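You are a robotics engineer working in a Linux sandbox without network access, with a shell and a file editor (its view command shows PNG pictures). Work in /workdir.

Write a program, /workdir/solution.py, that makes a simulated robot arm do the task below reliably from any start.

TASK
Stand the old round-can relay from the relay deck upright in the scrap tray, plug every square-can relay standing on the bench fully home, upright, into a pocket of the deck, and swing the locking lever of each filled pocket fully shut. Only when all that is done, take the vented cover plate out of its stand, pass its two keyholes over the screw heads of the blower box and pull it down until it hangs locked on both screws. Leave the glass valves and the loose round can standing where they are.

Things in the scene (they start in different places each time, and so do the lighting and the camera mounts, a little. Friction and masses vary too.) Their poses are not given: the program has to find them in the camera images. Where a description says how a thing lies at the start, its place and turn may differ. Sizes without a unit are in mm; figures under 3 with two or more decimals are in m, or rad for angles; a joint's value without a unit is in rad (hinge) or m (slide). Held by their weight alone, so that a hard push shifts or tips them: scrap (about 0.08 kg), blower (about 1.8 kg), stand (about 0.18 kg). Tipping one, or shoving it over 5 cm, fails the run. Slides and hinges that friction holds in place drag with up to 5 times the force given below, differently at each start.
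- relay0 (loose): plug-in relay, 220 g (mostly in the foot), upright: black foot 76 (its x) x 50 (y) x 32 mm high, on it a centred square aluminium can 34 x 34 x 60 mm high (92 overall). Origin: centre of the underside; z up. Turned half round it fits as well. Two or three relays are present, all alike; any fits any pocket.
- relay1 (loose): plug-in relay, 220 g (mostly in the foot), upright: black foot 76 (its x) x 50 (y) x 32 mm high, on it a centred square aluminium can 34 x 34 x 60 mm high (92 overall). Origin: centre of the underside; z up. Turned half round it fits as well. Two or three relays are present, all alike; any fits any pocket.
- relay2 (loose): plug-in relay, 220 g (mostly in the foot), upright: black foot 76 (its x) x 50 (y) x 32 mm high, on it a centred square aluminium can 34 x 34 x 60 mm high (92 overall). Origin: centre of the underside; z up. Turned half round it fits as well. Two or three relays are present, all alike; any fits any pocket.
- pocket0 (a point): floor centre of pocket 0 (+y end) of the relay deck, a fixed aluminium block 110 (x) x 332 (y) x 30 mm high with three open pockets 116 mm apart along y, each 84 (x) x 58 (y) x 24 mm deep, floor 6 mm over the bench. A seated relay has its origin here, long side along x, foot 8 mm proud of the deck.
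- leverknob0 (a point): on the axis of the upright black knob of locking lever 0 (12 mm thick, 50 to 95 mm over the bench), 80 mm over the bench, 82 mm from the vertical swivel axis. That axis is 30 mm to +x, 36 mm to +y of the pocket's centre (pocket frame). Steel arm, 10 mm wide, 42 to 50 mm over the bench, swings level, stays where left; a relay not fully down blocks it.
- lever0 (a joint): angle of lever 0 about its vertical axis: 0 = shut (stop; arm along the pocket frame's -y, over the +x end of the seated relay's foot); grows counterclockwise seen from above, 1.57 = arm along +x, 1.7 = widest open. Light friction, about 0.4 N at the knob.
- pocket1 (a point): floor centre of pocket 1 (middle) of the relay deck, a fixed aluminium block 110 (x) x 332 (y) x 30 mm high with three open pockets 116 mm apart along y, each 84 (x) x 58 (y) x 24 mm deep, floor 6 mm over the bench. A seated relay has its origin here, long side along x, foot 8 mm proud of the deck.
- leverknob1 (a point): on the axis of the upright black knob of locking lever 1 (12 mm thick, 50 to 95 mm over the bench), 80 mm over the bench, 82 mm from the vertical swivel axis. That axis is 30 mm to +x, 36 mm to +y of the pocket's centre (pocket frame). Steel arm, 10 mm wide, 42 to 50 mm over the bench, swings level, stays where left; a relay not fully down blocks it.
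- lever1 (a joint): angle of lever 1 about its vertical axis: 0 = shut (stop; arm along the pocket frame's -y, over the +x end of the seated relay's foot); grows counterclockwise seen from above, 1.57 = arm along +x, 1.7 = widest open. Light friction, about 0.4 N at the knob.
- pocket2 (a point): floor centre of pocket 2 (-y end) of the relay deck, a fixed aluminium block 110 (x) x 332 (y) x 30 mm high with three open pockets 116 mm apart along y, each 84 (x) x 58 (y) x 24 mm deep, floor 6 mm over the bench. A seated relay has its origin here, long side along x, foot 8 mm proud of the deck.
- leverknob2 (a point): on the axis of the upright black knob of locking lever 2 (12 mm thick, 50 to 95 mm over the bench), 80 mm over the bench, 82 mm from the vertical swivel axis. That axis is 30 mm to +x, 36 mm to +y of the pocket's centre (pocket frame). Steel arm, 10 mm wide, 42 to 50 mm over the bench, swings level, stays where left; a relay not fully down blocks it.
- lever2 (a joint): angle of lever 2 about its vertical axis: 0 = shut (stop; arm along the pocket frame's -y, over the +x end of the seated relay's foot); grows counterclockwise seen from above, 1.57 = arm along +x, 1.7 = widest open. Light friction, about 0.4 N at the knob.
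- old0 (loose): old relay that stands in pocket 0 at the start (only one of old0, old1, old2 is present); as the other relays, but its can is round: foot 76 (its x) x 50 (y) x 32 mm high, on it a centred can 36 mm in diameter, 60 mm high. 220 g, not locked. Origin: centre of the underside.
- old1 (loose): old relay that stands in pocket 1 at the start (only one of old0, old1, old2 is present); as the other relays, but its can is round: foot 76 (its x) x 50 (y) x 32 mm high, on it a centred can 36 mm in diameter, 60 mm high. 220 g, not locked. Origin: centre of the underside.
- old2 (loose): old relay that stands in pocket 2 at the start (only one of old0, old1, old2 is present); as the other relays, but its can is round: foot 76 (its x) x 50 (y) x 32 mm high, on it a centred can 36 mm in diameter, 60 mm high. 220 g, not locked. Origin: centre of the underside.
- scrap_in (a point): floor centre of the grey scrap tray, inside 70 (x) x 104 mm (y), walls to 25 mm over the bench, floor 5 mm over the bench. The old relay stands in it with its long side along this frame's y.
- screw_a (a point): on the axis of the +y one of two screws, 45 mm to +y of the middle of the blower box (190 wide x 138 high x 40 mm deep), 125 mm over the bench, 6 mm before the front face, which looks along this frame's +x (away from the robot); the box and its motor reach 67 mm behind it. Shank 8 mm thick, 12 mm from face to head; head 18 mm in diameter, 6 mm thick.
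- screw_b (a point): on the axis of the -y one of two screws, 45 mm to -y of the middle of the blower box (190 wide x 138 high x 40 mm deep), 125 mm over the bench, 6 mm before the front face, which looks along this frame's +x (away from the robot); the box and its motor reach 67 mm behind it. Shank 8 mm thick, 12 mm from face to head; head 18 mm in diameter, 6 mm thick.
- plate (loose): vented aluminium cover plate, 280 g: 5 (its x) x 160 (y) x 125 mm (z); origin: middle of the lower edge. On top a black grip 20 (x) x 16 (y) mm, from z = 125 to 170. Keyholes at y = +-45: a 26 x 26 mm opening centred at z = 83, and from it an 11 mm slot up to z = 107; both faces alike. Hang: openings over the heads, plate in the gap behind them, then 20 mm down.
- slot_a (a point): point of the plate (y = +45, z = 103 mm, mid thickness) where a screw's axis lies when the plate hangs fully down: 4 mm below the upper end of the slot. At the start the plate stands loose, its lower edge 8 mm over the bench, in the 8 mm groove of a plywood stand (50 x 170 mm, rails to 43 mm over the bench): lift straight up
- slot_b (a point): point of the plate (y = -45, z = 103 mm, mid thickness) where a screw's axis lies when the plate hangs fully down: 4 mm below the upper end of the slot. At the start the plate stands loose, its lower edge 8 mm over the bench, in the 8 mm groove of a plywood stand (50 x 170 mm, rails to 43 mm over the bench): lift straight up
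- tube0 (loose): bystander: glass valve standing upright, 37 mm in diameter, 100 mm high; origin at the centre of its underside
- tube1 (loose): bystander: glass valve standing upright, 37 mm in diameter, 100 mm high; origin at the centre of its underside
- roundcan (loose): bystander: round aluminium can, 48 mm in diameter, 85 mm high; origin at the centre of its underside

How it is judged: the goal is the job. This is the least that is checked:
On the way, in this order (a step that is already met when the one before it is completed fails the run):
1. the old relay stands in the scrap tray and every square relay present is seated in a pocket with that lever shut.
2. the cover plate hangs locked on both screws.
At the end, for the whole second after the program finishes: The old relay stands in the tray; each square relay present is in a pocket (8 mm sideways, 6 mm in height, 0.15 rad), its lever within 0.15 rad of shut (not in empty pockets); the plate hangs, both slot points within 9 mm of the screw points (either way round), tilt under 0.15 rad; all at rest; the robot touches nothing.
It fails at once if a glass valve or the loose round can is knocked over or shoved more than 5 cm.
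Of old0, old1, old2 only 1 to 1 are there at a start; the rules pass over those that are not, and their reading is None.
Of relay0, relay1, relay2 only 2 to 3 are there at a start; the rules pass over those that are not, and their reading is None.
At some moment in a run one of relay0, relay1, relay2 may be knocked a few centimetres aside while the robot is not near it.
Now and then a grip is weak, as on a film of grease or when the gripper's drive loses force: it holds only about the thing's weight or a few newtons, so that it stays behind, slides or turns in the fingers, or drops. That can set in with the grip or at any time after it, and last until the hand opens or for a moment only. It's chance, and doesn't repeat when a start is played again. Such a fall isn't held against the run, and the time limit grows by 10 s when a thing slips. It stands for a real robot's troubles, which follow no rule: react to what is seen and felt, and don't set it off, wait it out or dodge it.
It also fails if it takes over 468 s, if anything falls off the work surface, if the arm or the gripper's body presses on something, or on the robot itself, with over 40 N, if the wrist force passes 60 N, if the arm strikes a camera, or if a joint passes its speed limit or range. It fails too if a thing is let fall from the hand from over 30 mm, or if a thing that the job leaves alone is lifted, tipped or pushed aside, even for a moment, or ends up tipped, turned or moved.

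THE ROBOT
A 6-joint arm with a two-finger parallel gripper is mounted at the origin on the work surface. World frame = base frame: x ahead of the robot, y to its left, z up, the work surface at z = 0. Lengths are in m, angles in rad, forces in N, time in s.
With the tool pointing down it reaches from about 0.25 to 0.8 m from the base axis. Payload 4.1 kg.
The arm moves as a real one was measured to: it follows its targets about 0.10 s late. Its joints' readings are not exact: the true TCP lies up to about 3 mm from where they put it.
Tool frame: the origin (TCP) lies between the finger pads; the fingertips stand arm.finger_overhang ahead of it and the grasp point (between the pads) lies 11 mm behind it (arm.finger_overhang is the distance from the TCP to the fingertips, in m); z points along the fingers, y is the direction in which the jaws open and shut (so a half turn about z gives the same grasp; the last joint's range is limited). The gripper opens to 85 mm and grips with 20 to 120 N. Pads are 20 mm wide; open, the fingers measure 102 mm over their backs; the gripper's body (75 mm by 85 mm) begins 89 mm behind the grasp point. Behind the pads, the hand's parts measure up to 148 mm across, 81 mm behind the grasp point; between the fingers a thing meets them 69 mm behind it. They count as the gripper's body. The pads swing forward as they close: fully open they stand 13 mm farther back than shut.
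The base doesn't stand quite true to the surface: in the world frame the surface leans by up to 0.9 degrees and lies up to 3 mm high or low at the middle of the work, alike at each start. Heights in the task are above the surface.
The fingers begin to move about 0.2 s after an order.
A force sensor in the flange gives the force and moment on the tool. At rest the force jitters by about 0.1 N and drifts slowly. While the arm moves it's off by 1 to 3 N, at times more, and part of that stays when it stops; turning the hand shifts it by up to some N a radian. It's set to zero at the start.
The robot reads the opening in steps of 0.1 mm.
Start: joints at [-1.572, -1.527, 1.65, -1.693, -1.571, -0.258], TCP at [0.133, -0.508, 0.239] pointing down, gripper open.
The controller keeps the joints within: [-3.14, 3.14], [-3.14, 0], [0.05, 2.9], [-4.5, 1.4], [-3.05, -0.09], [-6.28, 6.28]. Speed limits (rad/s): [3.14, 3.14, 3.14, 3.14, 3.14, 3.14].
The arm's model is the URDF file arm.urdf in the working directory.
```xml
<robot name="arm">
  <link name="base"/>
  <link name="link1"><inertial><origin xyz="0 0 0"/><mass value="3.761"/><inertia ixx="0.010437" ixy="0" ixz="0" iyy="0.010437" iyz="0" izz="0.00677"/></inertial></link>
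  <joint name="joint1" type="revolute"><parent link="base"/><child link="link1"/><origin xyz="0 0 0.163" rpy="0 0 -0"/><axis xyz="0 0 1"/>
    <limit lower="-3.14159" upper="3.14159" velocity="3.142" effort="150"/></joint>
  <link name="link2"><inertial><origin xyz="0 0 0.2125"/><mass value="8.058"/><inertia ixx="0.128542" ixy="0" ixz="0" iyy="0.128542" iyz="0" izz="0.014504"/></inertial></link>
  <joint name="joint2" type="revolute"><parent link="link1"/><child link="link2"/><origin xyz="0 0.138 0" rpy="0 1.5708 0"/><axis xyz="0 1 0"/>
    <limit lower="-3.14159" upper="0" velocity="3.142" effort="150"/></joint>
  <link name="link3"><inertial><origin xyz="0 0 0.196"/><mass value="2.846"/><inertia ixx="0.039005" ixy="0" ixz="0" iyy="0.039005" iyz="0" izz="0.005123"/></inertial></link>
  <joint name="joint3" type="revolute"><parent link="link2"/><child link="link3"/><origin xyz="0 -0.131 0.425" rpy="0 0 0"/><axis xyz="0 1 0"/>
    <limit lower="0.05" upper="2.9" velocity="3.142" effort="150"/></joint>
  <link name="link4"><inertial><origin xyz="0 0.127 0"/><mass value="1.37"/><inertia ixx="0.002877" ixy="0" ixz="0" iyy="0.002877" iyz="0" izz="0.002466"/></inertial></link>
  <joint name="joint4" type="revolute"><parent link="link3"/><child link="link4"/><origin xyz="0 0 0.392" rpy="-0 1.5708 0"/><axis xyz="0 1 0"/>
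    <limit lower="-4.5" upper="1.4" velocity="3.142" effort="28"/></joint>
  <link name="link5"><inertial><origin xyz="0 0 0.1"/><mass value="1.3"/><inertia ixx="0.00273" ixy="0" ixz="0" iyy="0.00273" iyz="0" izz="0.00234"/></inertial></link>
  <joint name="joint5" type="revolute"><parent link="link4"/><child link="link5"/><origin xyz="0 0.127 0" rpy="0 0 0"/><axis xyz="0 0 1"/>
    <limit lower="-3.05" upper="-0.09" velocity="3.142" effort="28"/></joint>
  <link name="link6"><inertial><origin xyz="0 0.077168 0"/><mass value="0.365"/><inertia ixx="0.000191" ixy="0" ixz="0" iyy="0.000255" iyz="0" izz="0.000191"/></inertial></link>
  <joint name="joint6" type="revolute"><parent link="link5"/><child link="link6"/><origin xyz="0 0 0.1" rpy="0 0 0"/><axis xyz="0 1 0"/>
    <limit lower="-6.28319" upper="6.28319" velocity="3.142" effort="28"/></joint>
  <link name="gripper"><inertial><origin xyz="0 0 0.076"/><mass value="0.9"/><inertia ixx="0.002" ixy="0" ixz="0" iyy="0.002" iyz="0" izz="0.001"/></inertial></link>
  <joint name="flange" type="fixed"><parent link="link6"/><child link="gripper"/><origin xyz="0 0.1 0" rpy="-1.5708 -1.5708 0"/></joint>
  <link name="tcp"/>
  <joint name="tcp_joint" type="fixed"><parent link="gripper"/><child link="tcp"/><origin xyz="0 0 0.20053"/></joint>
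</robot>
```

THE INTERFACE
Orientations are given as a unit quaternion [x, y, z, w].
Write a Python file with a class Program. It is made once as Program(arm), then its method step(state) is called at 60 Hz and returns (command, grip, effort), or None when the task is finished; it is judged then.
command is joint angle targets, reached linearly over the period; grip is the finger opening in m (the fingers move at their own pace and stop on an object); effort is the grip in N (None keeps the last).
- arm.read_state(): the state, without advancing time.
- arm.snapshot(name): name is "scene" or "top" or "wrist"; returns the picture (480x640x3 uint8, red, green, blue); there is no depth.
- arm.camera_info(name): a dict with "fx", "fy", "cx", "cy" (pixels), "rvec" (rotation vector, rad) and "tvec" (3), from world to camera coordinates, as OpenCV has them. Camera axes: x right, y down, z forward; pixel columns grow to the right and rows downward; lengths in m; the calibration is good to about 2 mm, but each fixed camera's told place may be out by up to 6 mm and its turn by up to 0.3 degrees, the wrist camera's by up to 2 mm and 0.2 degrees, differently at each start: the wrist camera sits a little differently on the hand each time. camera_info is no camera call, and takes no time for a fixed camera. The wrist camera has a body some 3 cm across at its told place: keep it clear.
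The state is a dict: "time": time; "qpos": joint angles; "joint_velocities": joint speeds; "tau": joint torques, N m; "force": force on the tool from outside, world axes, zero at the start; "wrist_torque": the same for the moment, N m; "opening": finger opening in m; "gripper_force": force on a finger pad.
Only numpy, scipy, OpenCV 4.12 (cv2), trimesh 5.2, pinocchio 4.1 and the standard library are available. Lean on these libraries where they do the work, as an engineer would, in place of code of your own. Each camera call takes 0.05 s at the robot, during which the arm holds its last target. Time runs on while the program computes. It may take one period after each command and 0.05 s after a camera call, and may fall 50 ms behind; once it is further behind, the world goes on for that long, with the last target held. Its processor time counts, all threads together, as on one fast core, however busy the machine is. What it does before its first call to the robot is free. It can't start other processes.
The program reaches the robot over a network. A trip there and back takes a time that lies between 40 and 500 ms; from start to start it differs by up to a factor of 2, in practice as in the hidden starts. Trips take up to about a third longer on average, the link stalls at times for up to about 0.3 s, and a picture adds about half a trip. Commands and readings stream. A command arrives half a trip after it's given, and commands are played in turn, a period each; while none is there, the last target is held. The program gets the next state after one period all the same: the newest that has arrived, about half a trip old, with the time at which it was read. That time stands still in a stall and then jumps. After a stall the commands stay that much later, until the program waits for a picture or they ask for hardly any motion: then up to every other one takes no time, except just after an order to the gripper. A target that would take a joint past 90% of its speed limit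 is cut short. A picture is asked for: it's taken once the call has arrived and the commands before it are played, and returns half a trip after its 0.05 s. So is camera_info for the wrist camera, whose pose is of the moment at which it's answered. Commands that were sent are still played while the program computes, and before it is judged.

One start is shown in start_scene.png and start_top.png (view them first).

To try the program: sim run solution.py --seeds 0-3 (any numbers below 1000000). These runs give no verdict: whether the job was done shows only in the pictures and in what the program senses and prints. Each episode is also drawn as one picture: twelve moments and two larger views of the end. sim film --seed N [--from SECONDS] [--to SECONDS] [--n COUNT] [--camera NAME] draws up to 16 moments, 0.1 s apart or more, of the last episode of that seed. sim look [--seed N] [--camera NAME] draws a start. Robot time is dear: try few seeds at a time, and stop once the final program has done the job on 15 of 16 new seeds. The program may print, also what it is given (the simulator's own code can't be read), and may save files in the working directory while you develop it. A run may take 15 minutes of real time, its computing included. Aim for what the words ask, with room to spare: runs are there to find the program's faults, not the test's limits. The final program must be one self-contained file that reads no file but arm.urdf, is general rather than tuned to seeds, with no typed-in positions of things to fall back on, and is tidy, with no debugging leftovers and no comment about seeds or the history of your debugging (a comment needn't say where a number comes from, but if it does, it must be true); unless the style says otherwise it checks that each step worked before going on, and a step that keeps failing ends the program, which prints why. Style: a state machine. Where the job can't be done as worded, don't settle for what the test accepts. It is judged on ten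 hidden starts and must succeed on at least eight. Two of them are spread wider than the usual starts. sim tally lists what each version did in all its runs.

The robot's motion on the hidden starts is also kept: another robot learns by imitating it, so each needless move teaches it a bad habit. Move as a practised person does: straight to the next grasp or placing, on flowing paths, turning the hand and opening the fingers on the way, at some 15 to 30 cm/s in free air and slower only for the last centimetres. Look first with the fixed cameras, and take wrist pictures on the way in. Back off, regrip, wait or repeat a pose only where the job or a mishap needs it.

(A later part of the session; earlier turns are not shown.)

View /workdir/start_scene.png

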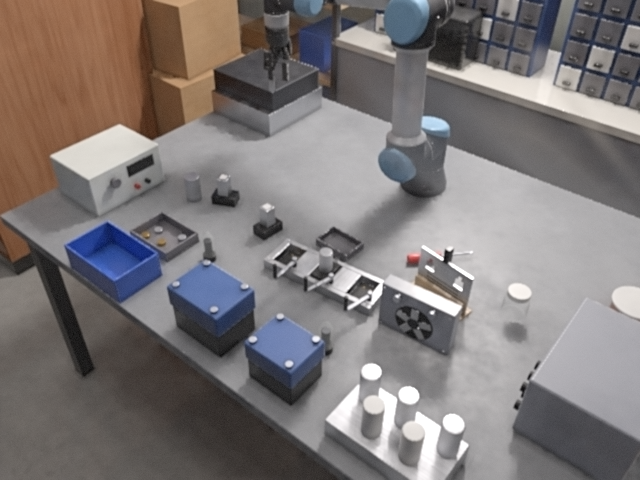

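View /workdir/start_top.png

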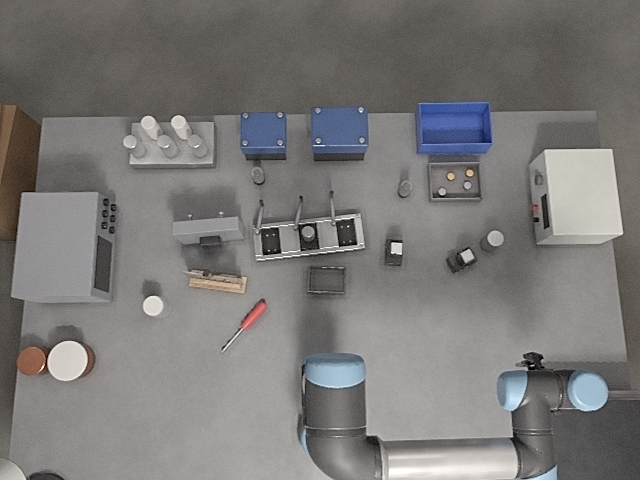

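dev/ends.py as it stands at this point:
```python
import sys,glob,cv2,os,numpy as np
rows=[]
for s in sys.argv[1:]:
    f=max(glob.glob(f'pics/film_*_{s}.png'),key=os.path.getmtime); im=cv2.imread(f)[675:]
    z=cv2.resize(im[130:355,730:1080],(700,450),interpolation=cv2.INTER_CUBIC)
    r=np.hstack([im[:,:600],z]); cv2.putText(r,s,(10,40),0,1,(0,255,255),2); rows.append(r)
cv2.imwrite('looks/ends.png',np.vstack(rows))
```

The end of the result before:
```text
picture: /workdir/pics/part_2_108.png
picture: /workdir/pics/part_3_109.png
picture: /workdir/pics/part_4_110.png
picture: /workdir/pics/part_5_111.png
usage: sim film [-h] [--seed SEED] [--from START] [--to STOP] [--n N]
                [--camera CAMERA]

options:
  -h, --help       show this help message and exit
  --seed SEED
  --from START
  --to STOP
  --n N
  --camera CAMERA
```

```bash
cd /workdir && python3 - <<'EOF'
import cv2,glob,numpy as np
rows=[]
for s in (108,109,110,111):
    im=cv2.imread(glob.glob(f'pics/part_*_{s}.png')[0]); print(im.shape)
    h,w=im.shape[:2]; a,b=im[:,:w//2],im[:,w//2:w//2*2]
    k=w/2/640
    c=lambda x: cv2.resize(x[int(150*k):int(330*k),int(150*k):int(500*k)],(660,340),interpolation=cv2.INTER_CUBIC)
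    rows.append(np.hstack([c(a),c(b),c(cv2.convertScaleAbs(cv2.absdiff(a,b),alpha=3))]))
cv2.imwrite('looks/d.png',np.vstack(rows))
EOF
```

View /workdir/looks/d.png

```text
(450, 1200, 3)
(450, 1200, 3)
(450, 1200, 3)
(450, 1200, 3)
```

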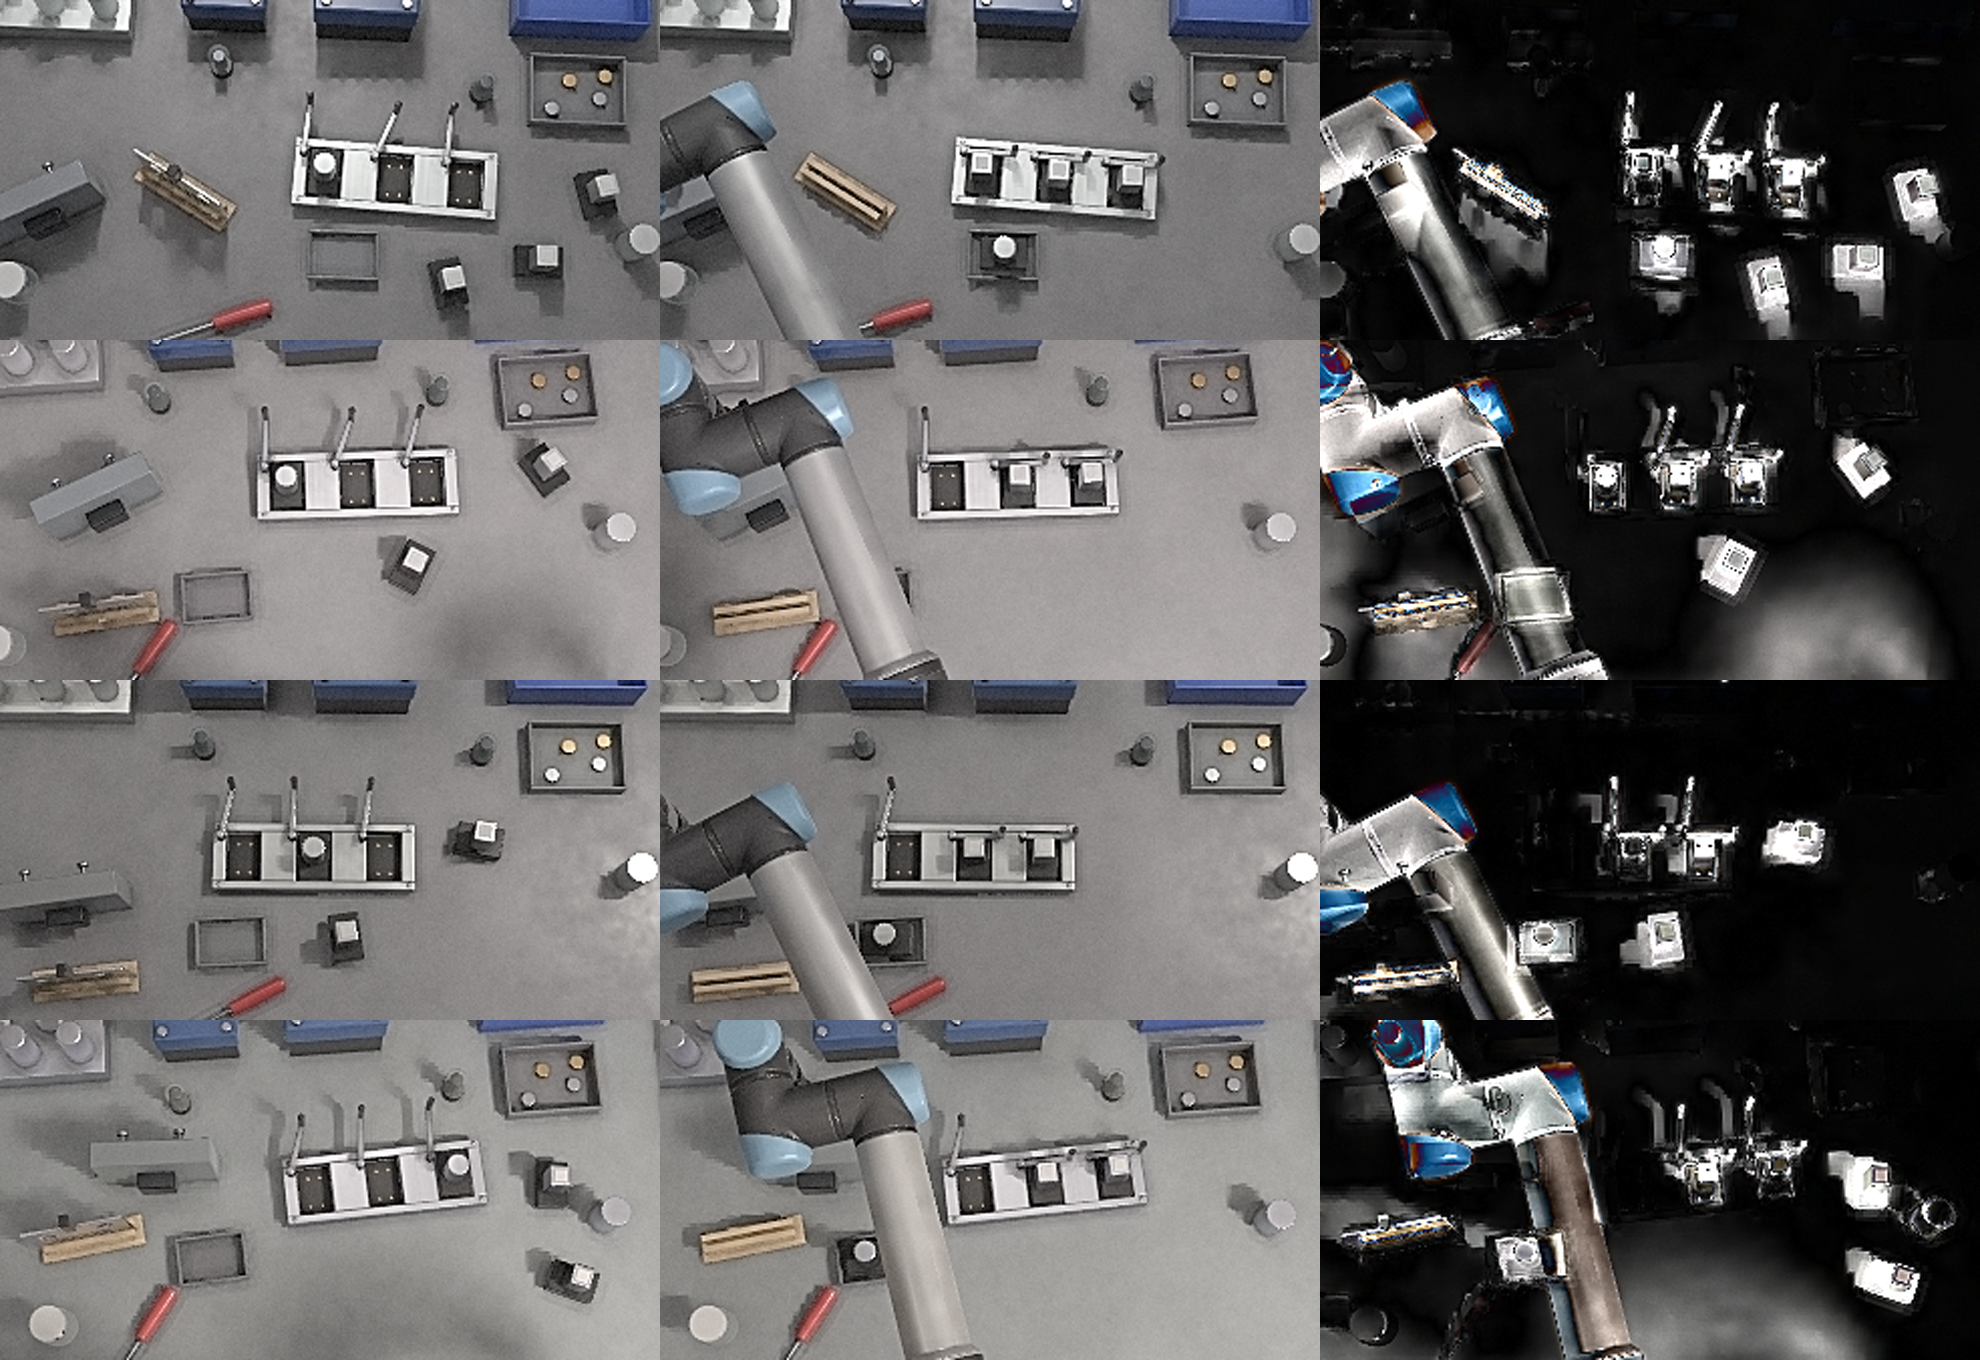

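```bash
cd /workdir && sim film --seed 111 --from 0 --to 40 --n 16 --camera scene
```

```text
picture: /workdir/pics/part_6_111.png
```

View /workdir/pics/part_6_111.png

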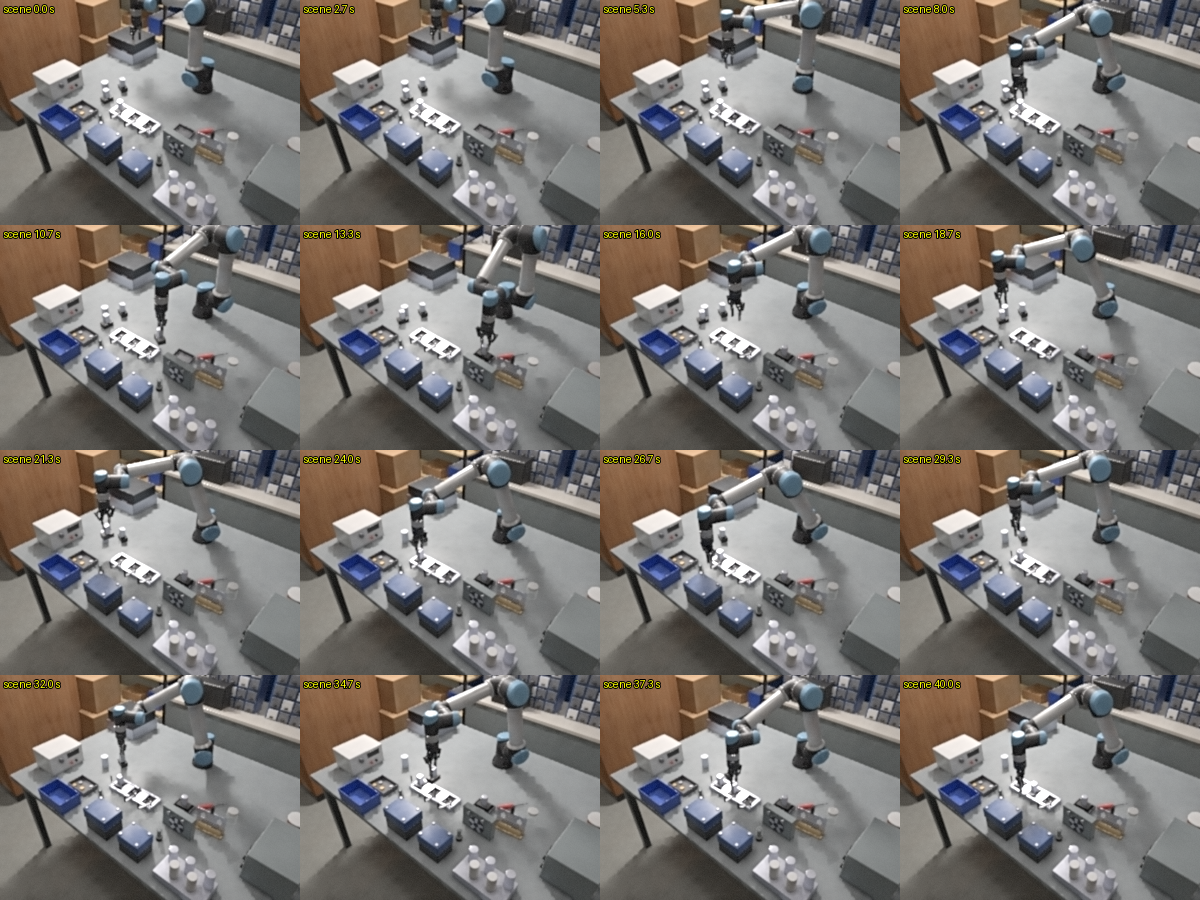

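```bash
cd /workdir && F=""; for r in "0 8" "10.7 12" "13.3 15" "23.5 45"; do set -- $r; F="$F $(sim film --seed 111 --from $1 --to $2 --n 2 --camera top | cut -d' ' -f2)"; done; python3 - $F <<'EOF'
import cv2,sys,numpy as np
t=[]
for f in sys.argv[1:]:
    im=cv2.imread(f)
    for x in (im[:,:600],im[:,600:]):
        c=cv2.resize(x[190:310,380:480],(400,480),interpolation=cv2.INTER_CUBIC); c[:16,:80]=x[:16,:80]
        cv2.drawMarker(c,(255,190),(0,0,255),0,14,1); t.append(c)
cv2.imwrite('looks/d.png',np.vstack([np.hstack(t[:4]),np.hstack(t[4:])]))
EOF
```

View /workdir/looks/d.png

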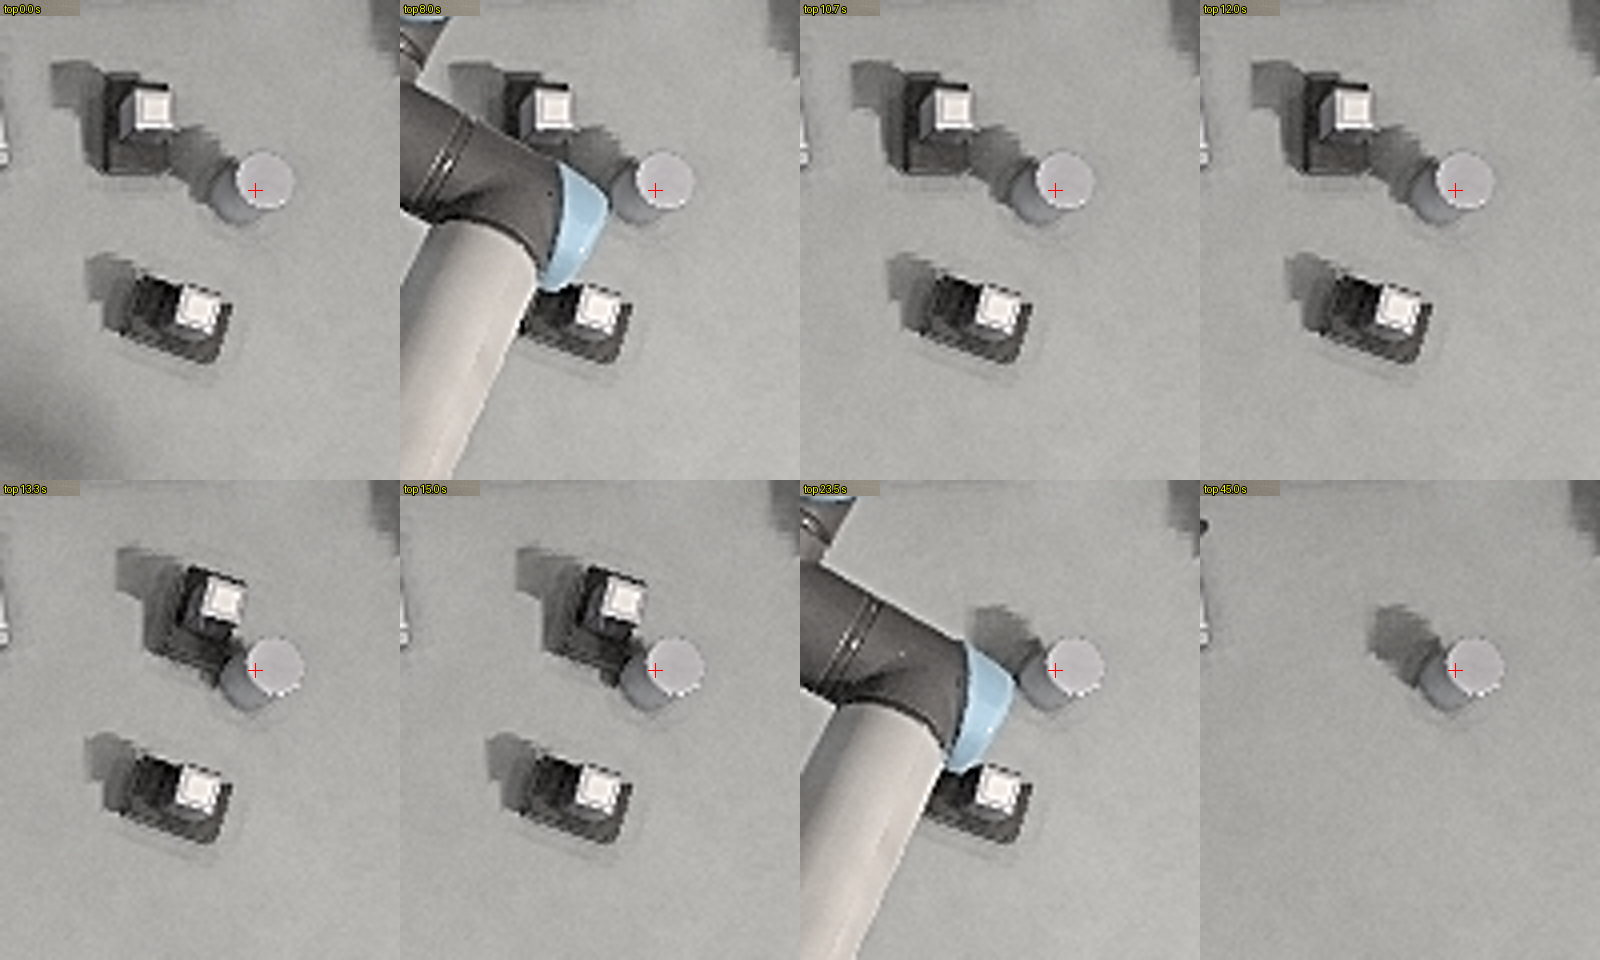

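```bash
cd /workdir && sim run solution.py --seeds 112-115 && python3 dev/ends.py 112 113 114 115; sim tally | tail -1
```

View /workdir/looks/ends.png

```text
seed 112: ran (81.85 s, 8.28 s of it while the program computed)
  peaks (forces smoothed over 0.04 s; joint_speed as a share of its limit): {'wrist_N': 10.38, 'joint_speed': 0.54}
  printed:
    55.3 s: the plate slipped out of the fingers.
    63.6 s: the plate did not go onto the screws.
    68.4 s: the plate did not go onto the screws.
    73.5 s: the plate did not go onto the screws.
    Done.
seed 113: ran (56.11 s, 3.06 s of it while the program computed)
  peaks (forces smoothed over 0.04 s; joint_speed as a share of its limit): {'wrist_N': 13.18, 'joint_speed': 0.56}
  printed:
    Done.
seed 114: ran (49.83 s, 3.41 s of it while the program computed)
  peaks (forces smoothed over 0.04 s; joint_speed as a share of its limit): {'wrist_N': 12.06, 'joint_speed': 0.53}
  printed:
    Done.
seed 115: ran (54.64 s, 3.12 s of it while the program computed)
  peaks (forces smoothed over 0.04 s; joint_speed as a share of its limit): {'wrist_N': 10.1, 'joint_speed': 0.52}
  printed:
    Done.
seed 112 drawn, picture: /workdir/pics/film_80_112.png
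seed 113 drawn, picture: /workdir/pics/film_80_113.png
seed 114 drawn, picture: /workdir/pics/film_80_114.png
seed 115 drawn, picture: /workdir/pics/film_80_115.png
4 run
version 16, solution.py as it stands: 16 runs, on seeds 100-115; peak wrist force 23 N, highest fall 1 mm, largest shift of a thing to be left alone 9 mm
```

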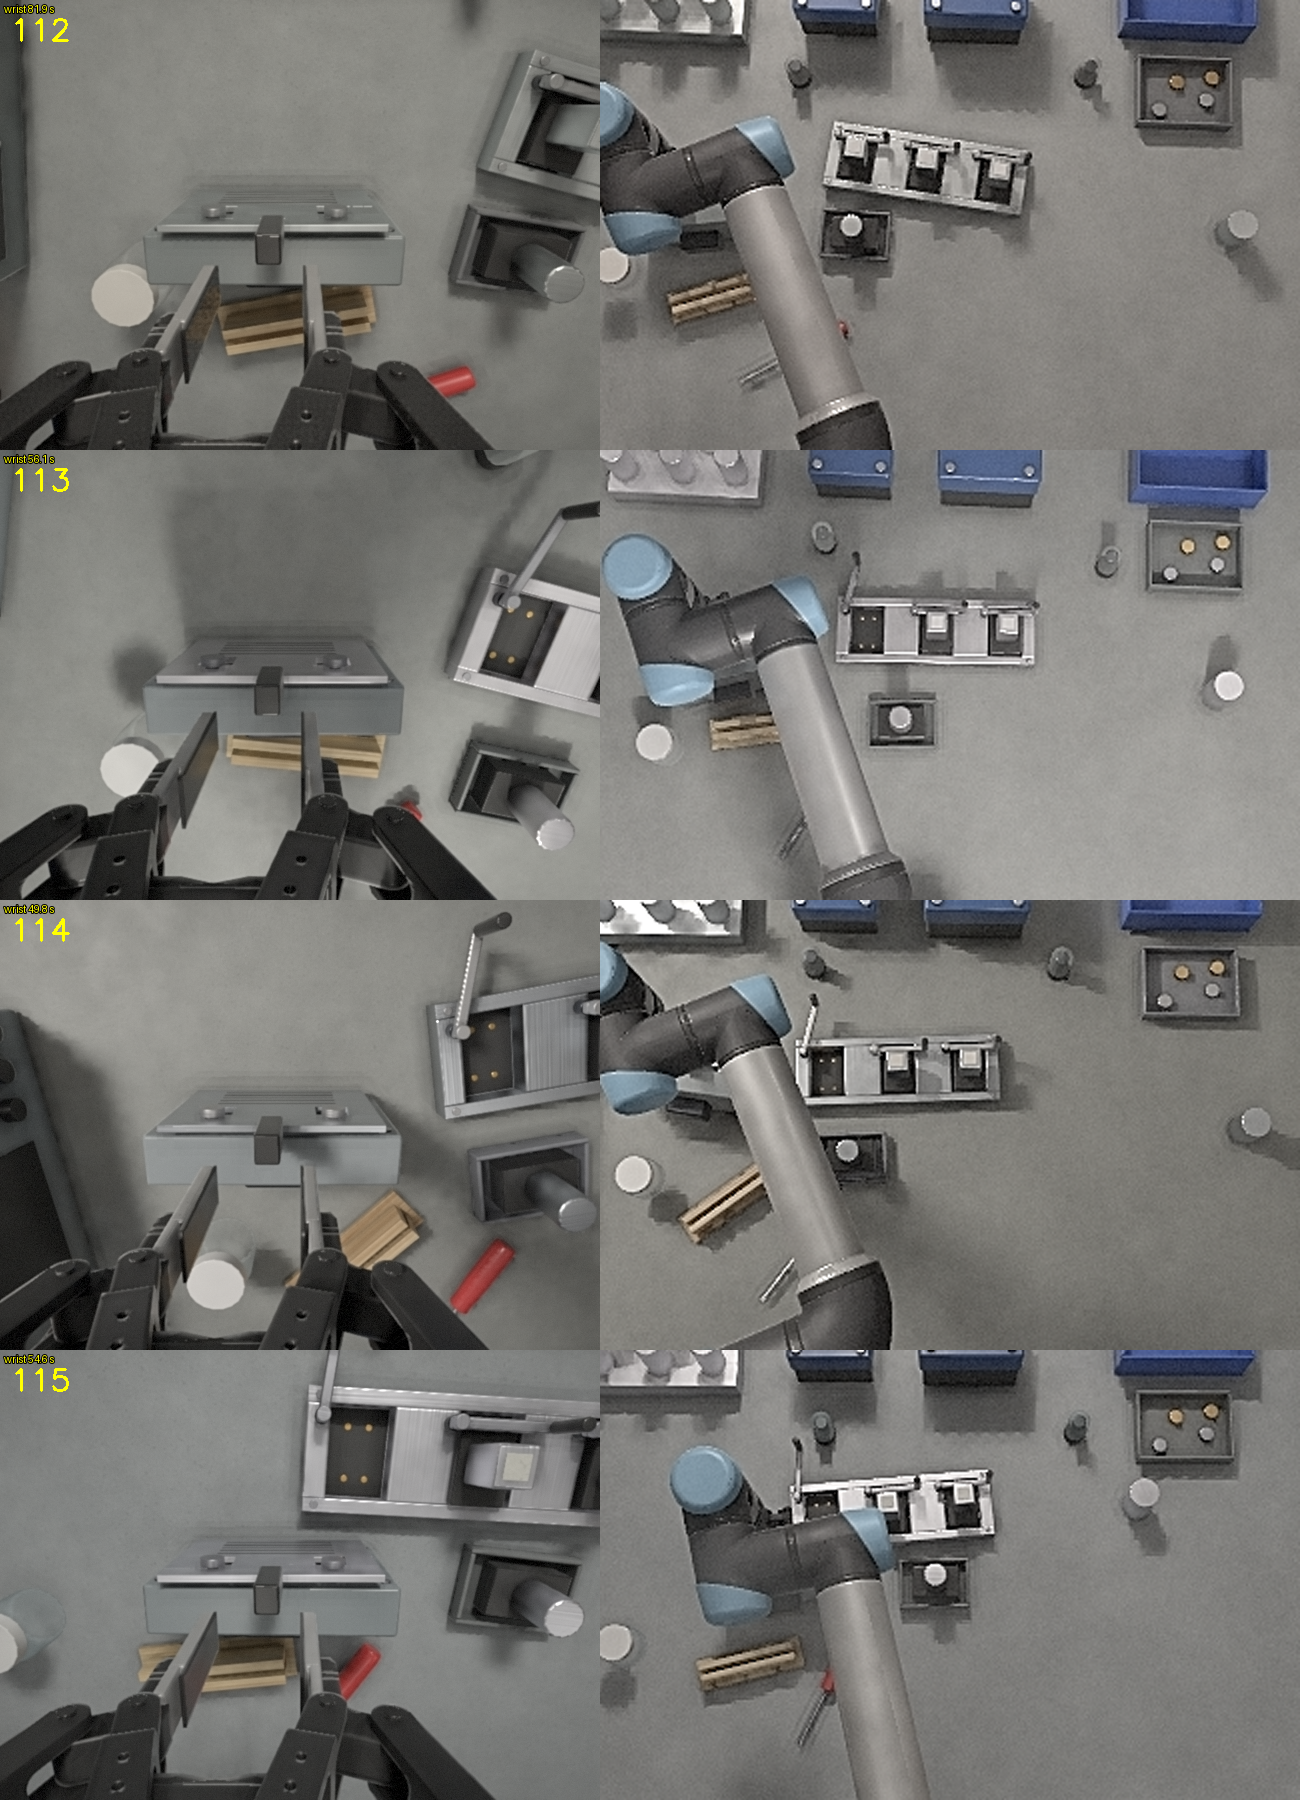

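```bash
cd /workdir && cp $(sim film --seed 112 --from 53 --to 68 --n 16 --camera wrist | cut -d' ' -f2) looks/a.png
F=""; for r in "63.6 68.4" "73.5 78.6"; do set -- $r; F="$F $(sim film --seed 112 --from $1 --to $2 --n 2 --camera wrist | cut -d' ' -f2)"; done
G=""; for s in 112 113 114 115; do G="$G $(sim film --seed $s --n 2 --camera top | cut -d' ' -f2)"; done
for s in 101 109; do G="$G $(sim film --seed $s --from 0 --to 35 --n 2 --camera top | cut -d' ' -f2)"; done
python3 - $F $G <<'EOF'
import cv2,sys,numpy as np
cv2.imwrite('looks/b.png',np.vstack([cv2.imread(f) for f in sys.argv[1:3]]))
rows=[]
for f in sys.argv[3:]:
    im=cv2.imread(f); a,b=im[:,:600],im[:,600:]
    c=lambda x: cv2.resize(x[140:320,125:485],(600,300),interpolation=cv2.INTER_CUBIC)
    rows.append(np.hstack([c(a),c(b),c(cv2.convertScaleAbs(cv2.absdiff(a,b),alpha=3))]))
cv2.imwrite('looks/d.png',np.vstack(rows))
EOF
```

View /workdir/looks/a.png

View /workdir/looks/b.png

View /workdir/looks/d.png

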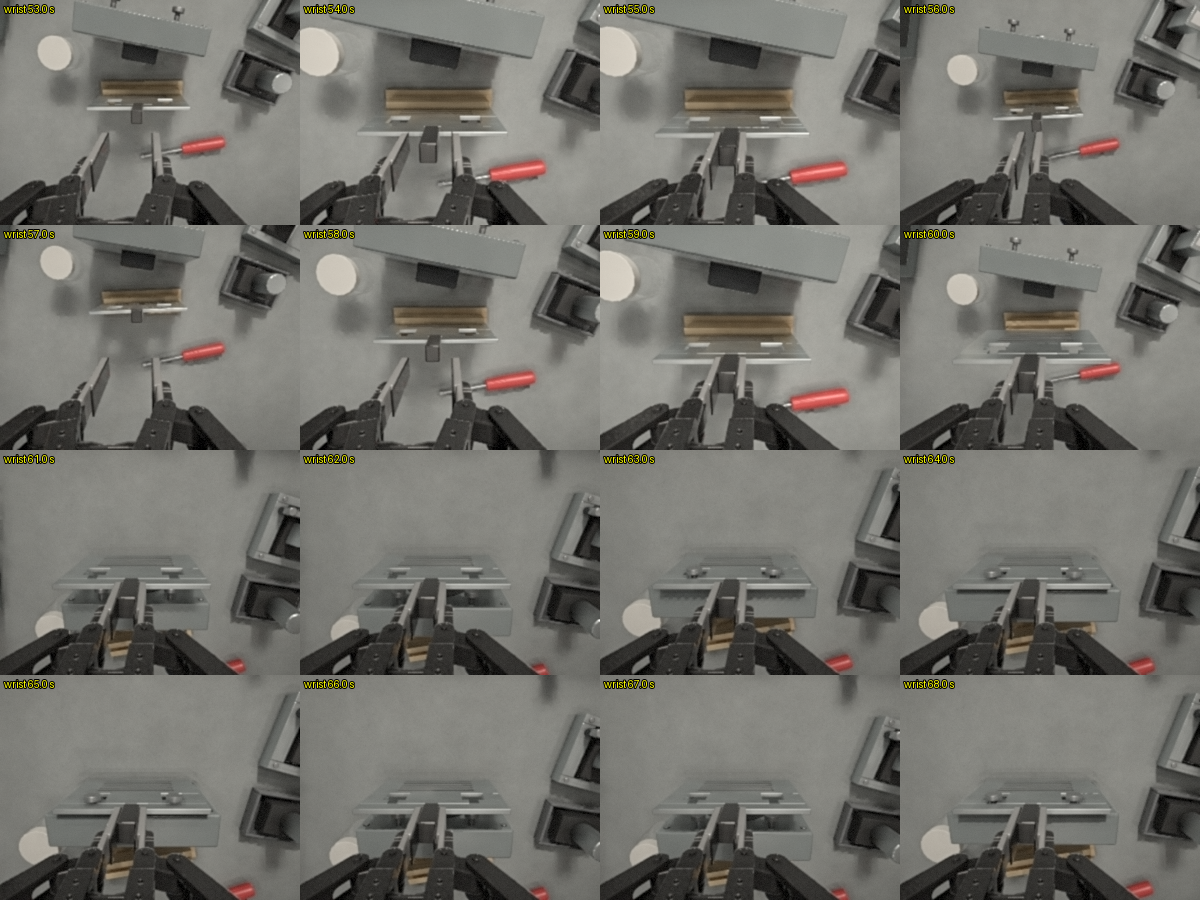

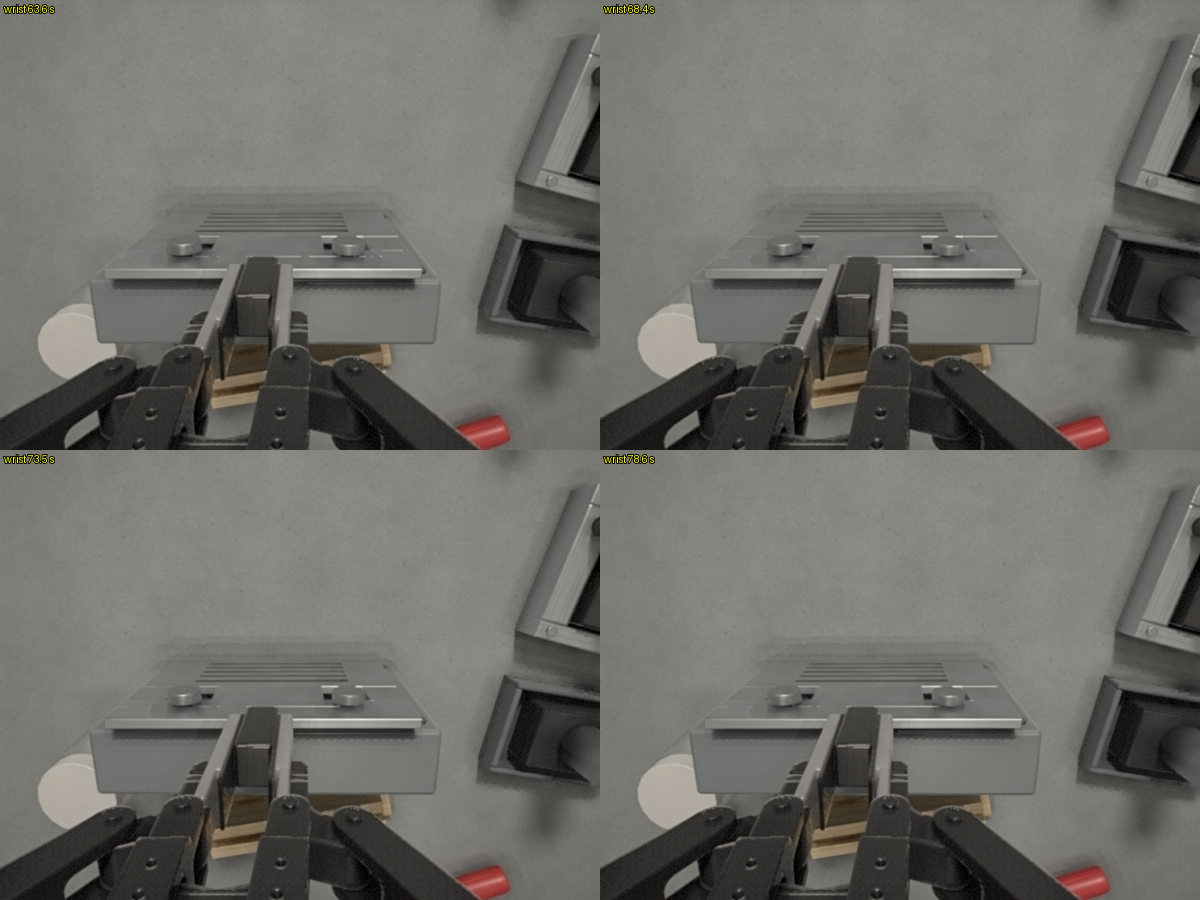

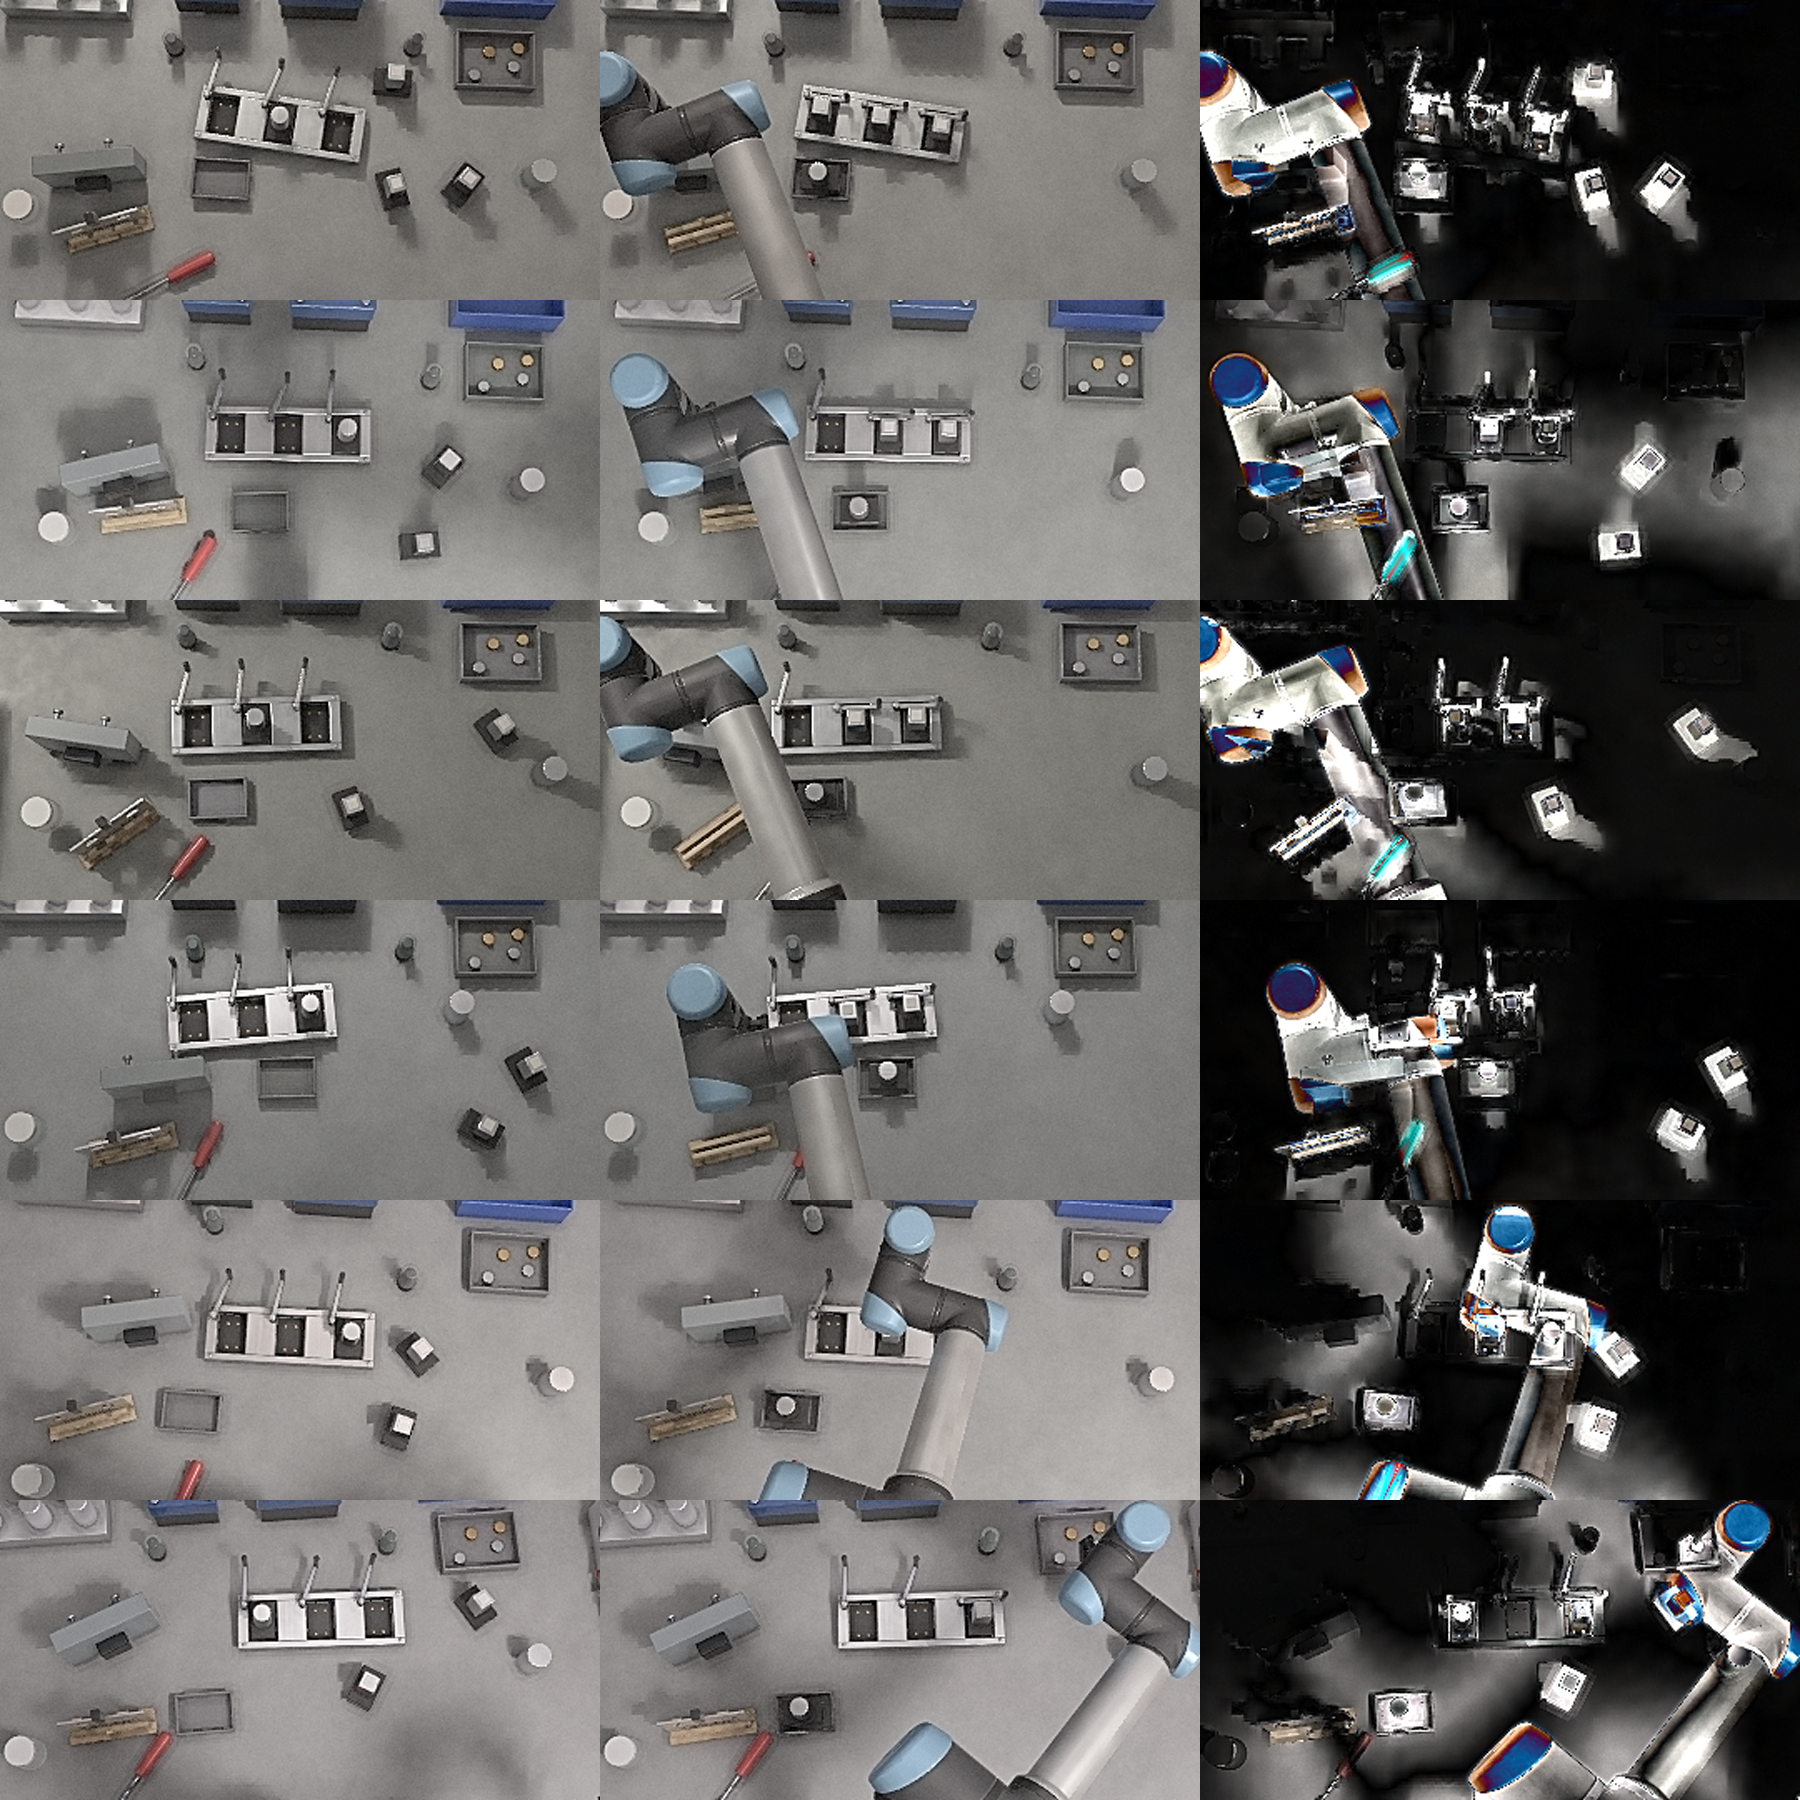

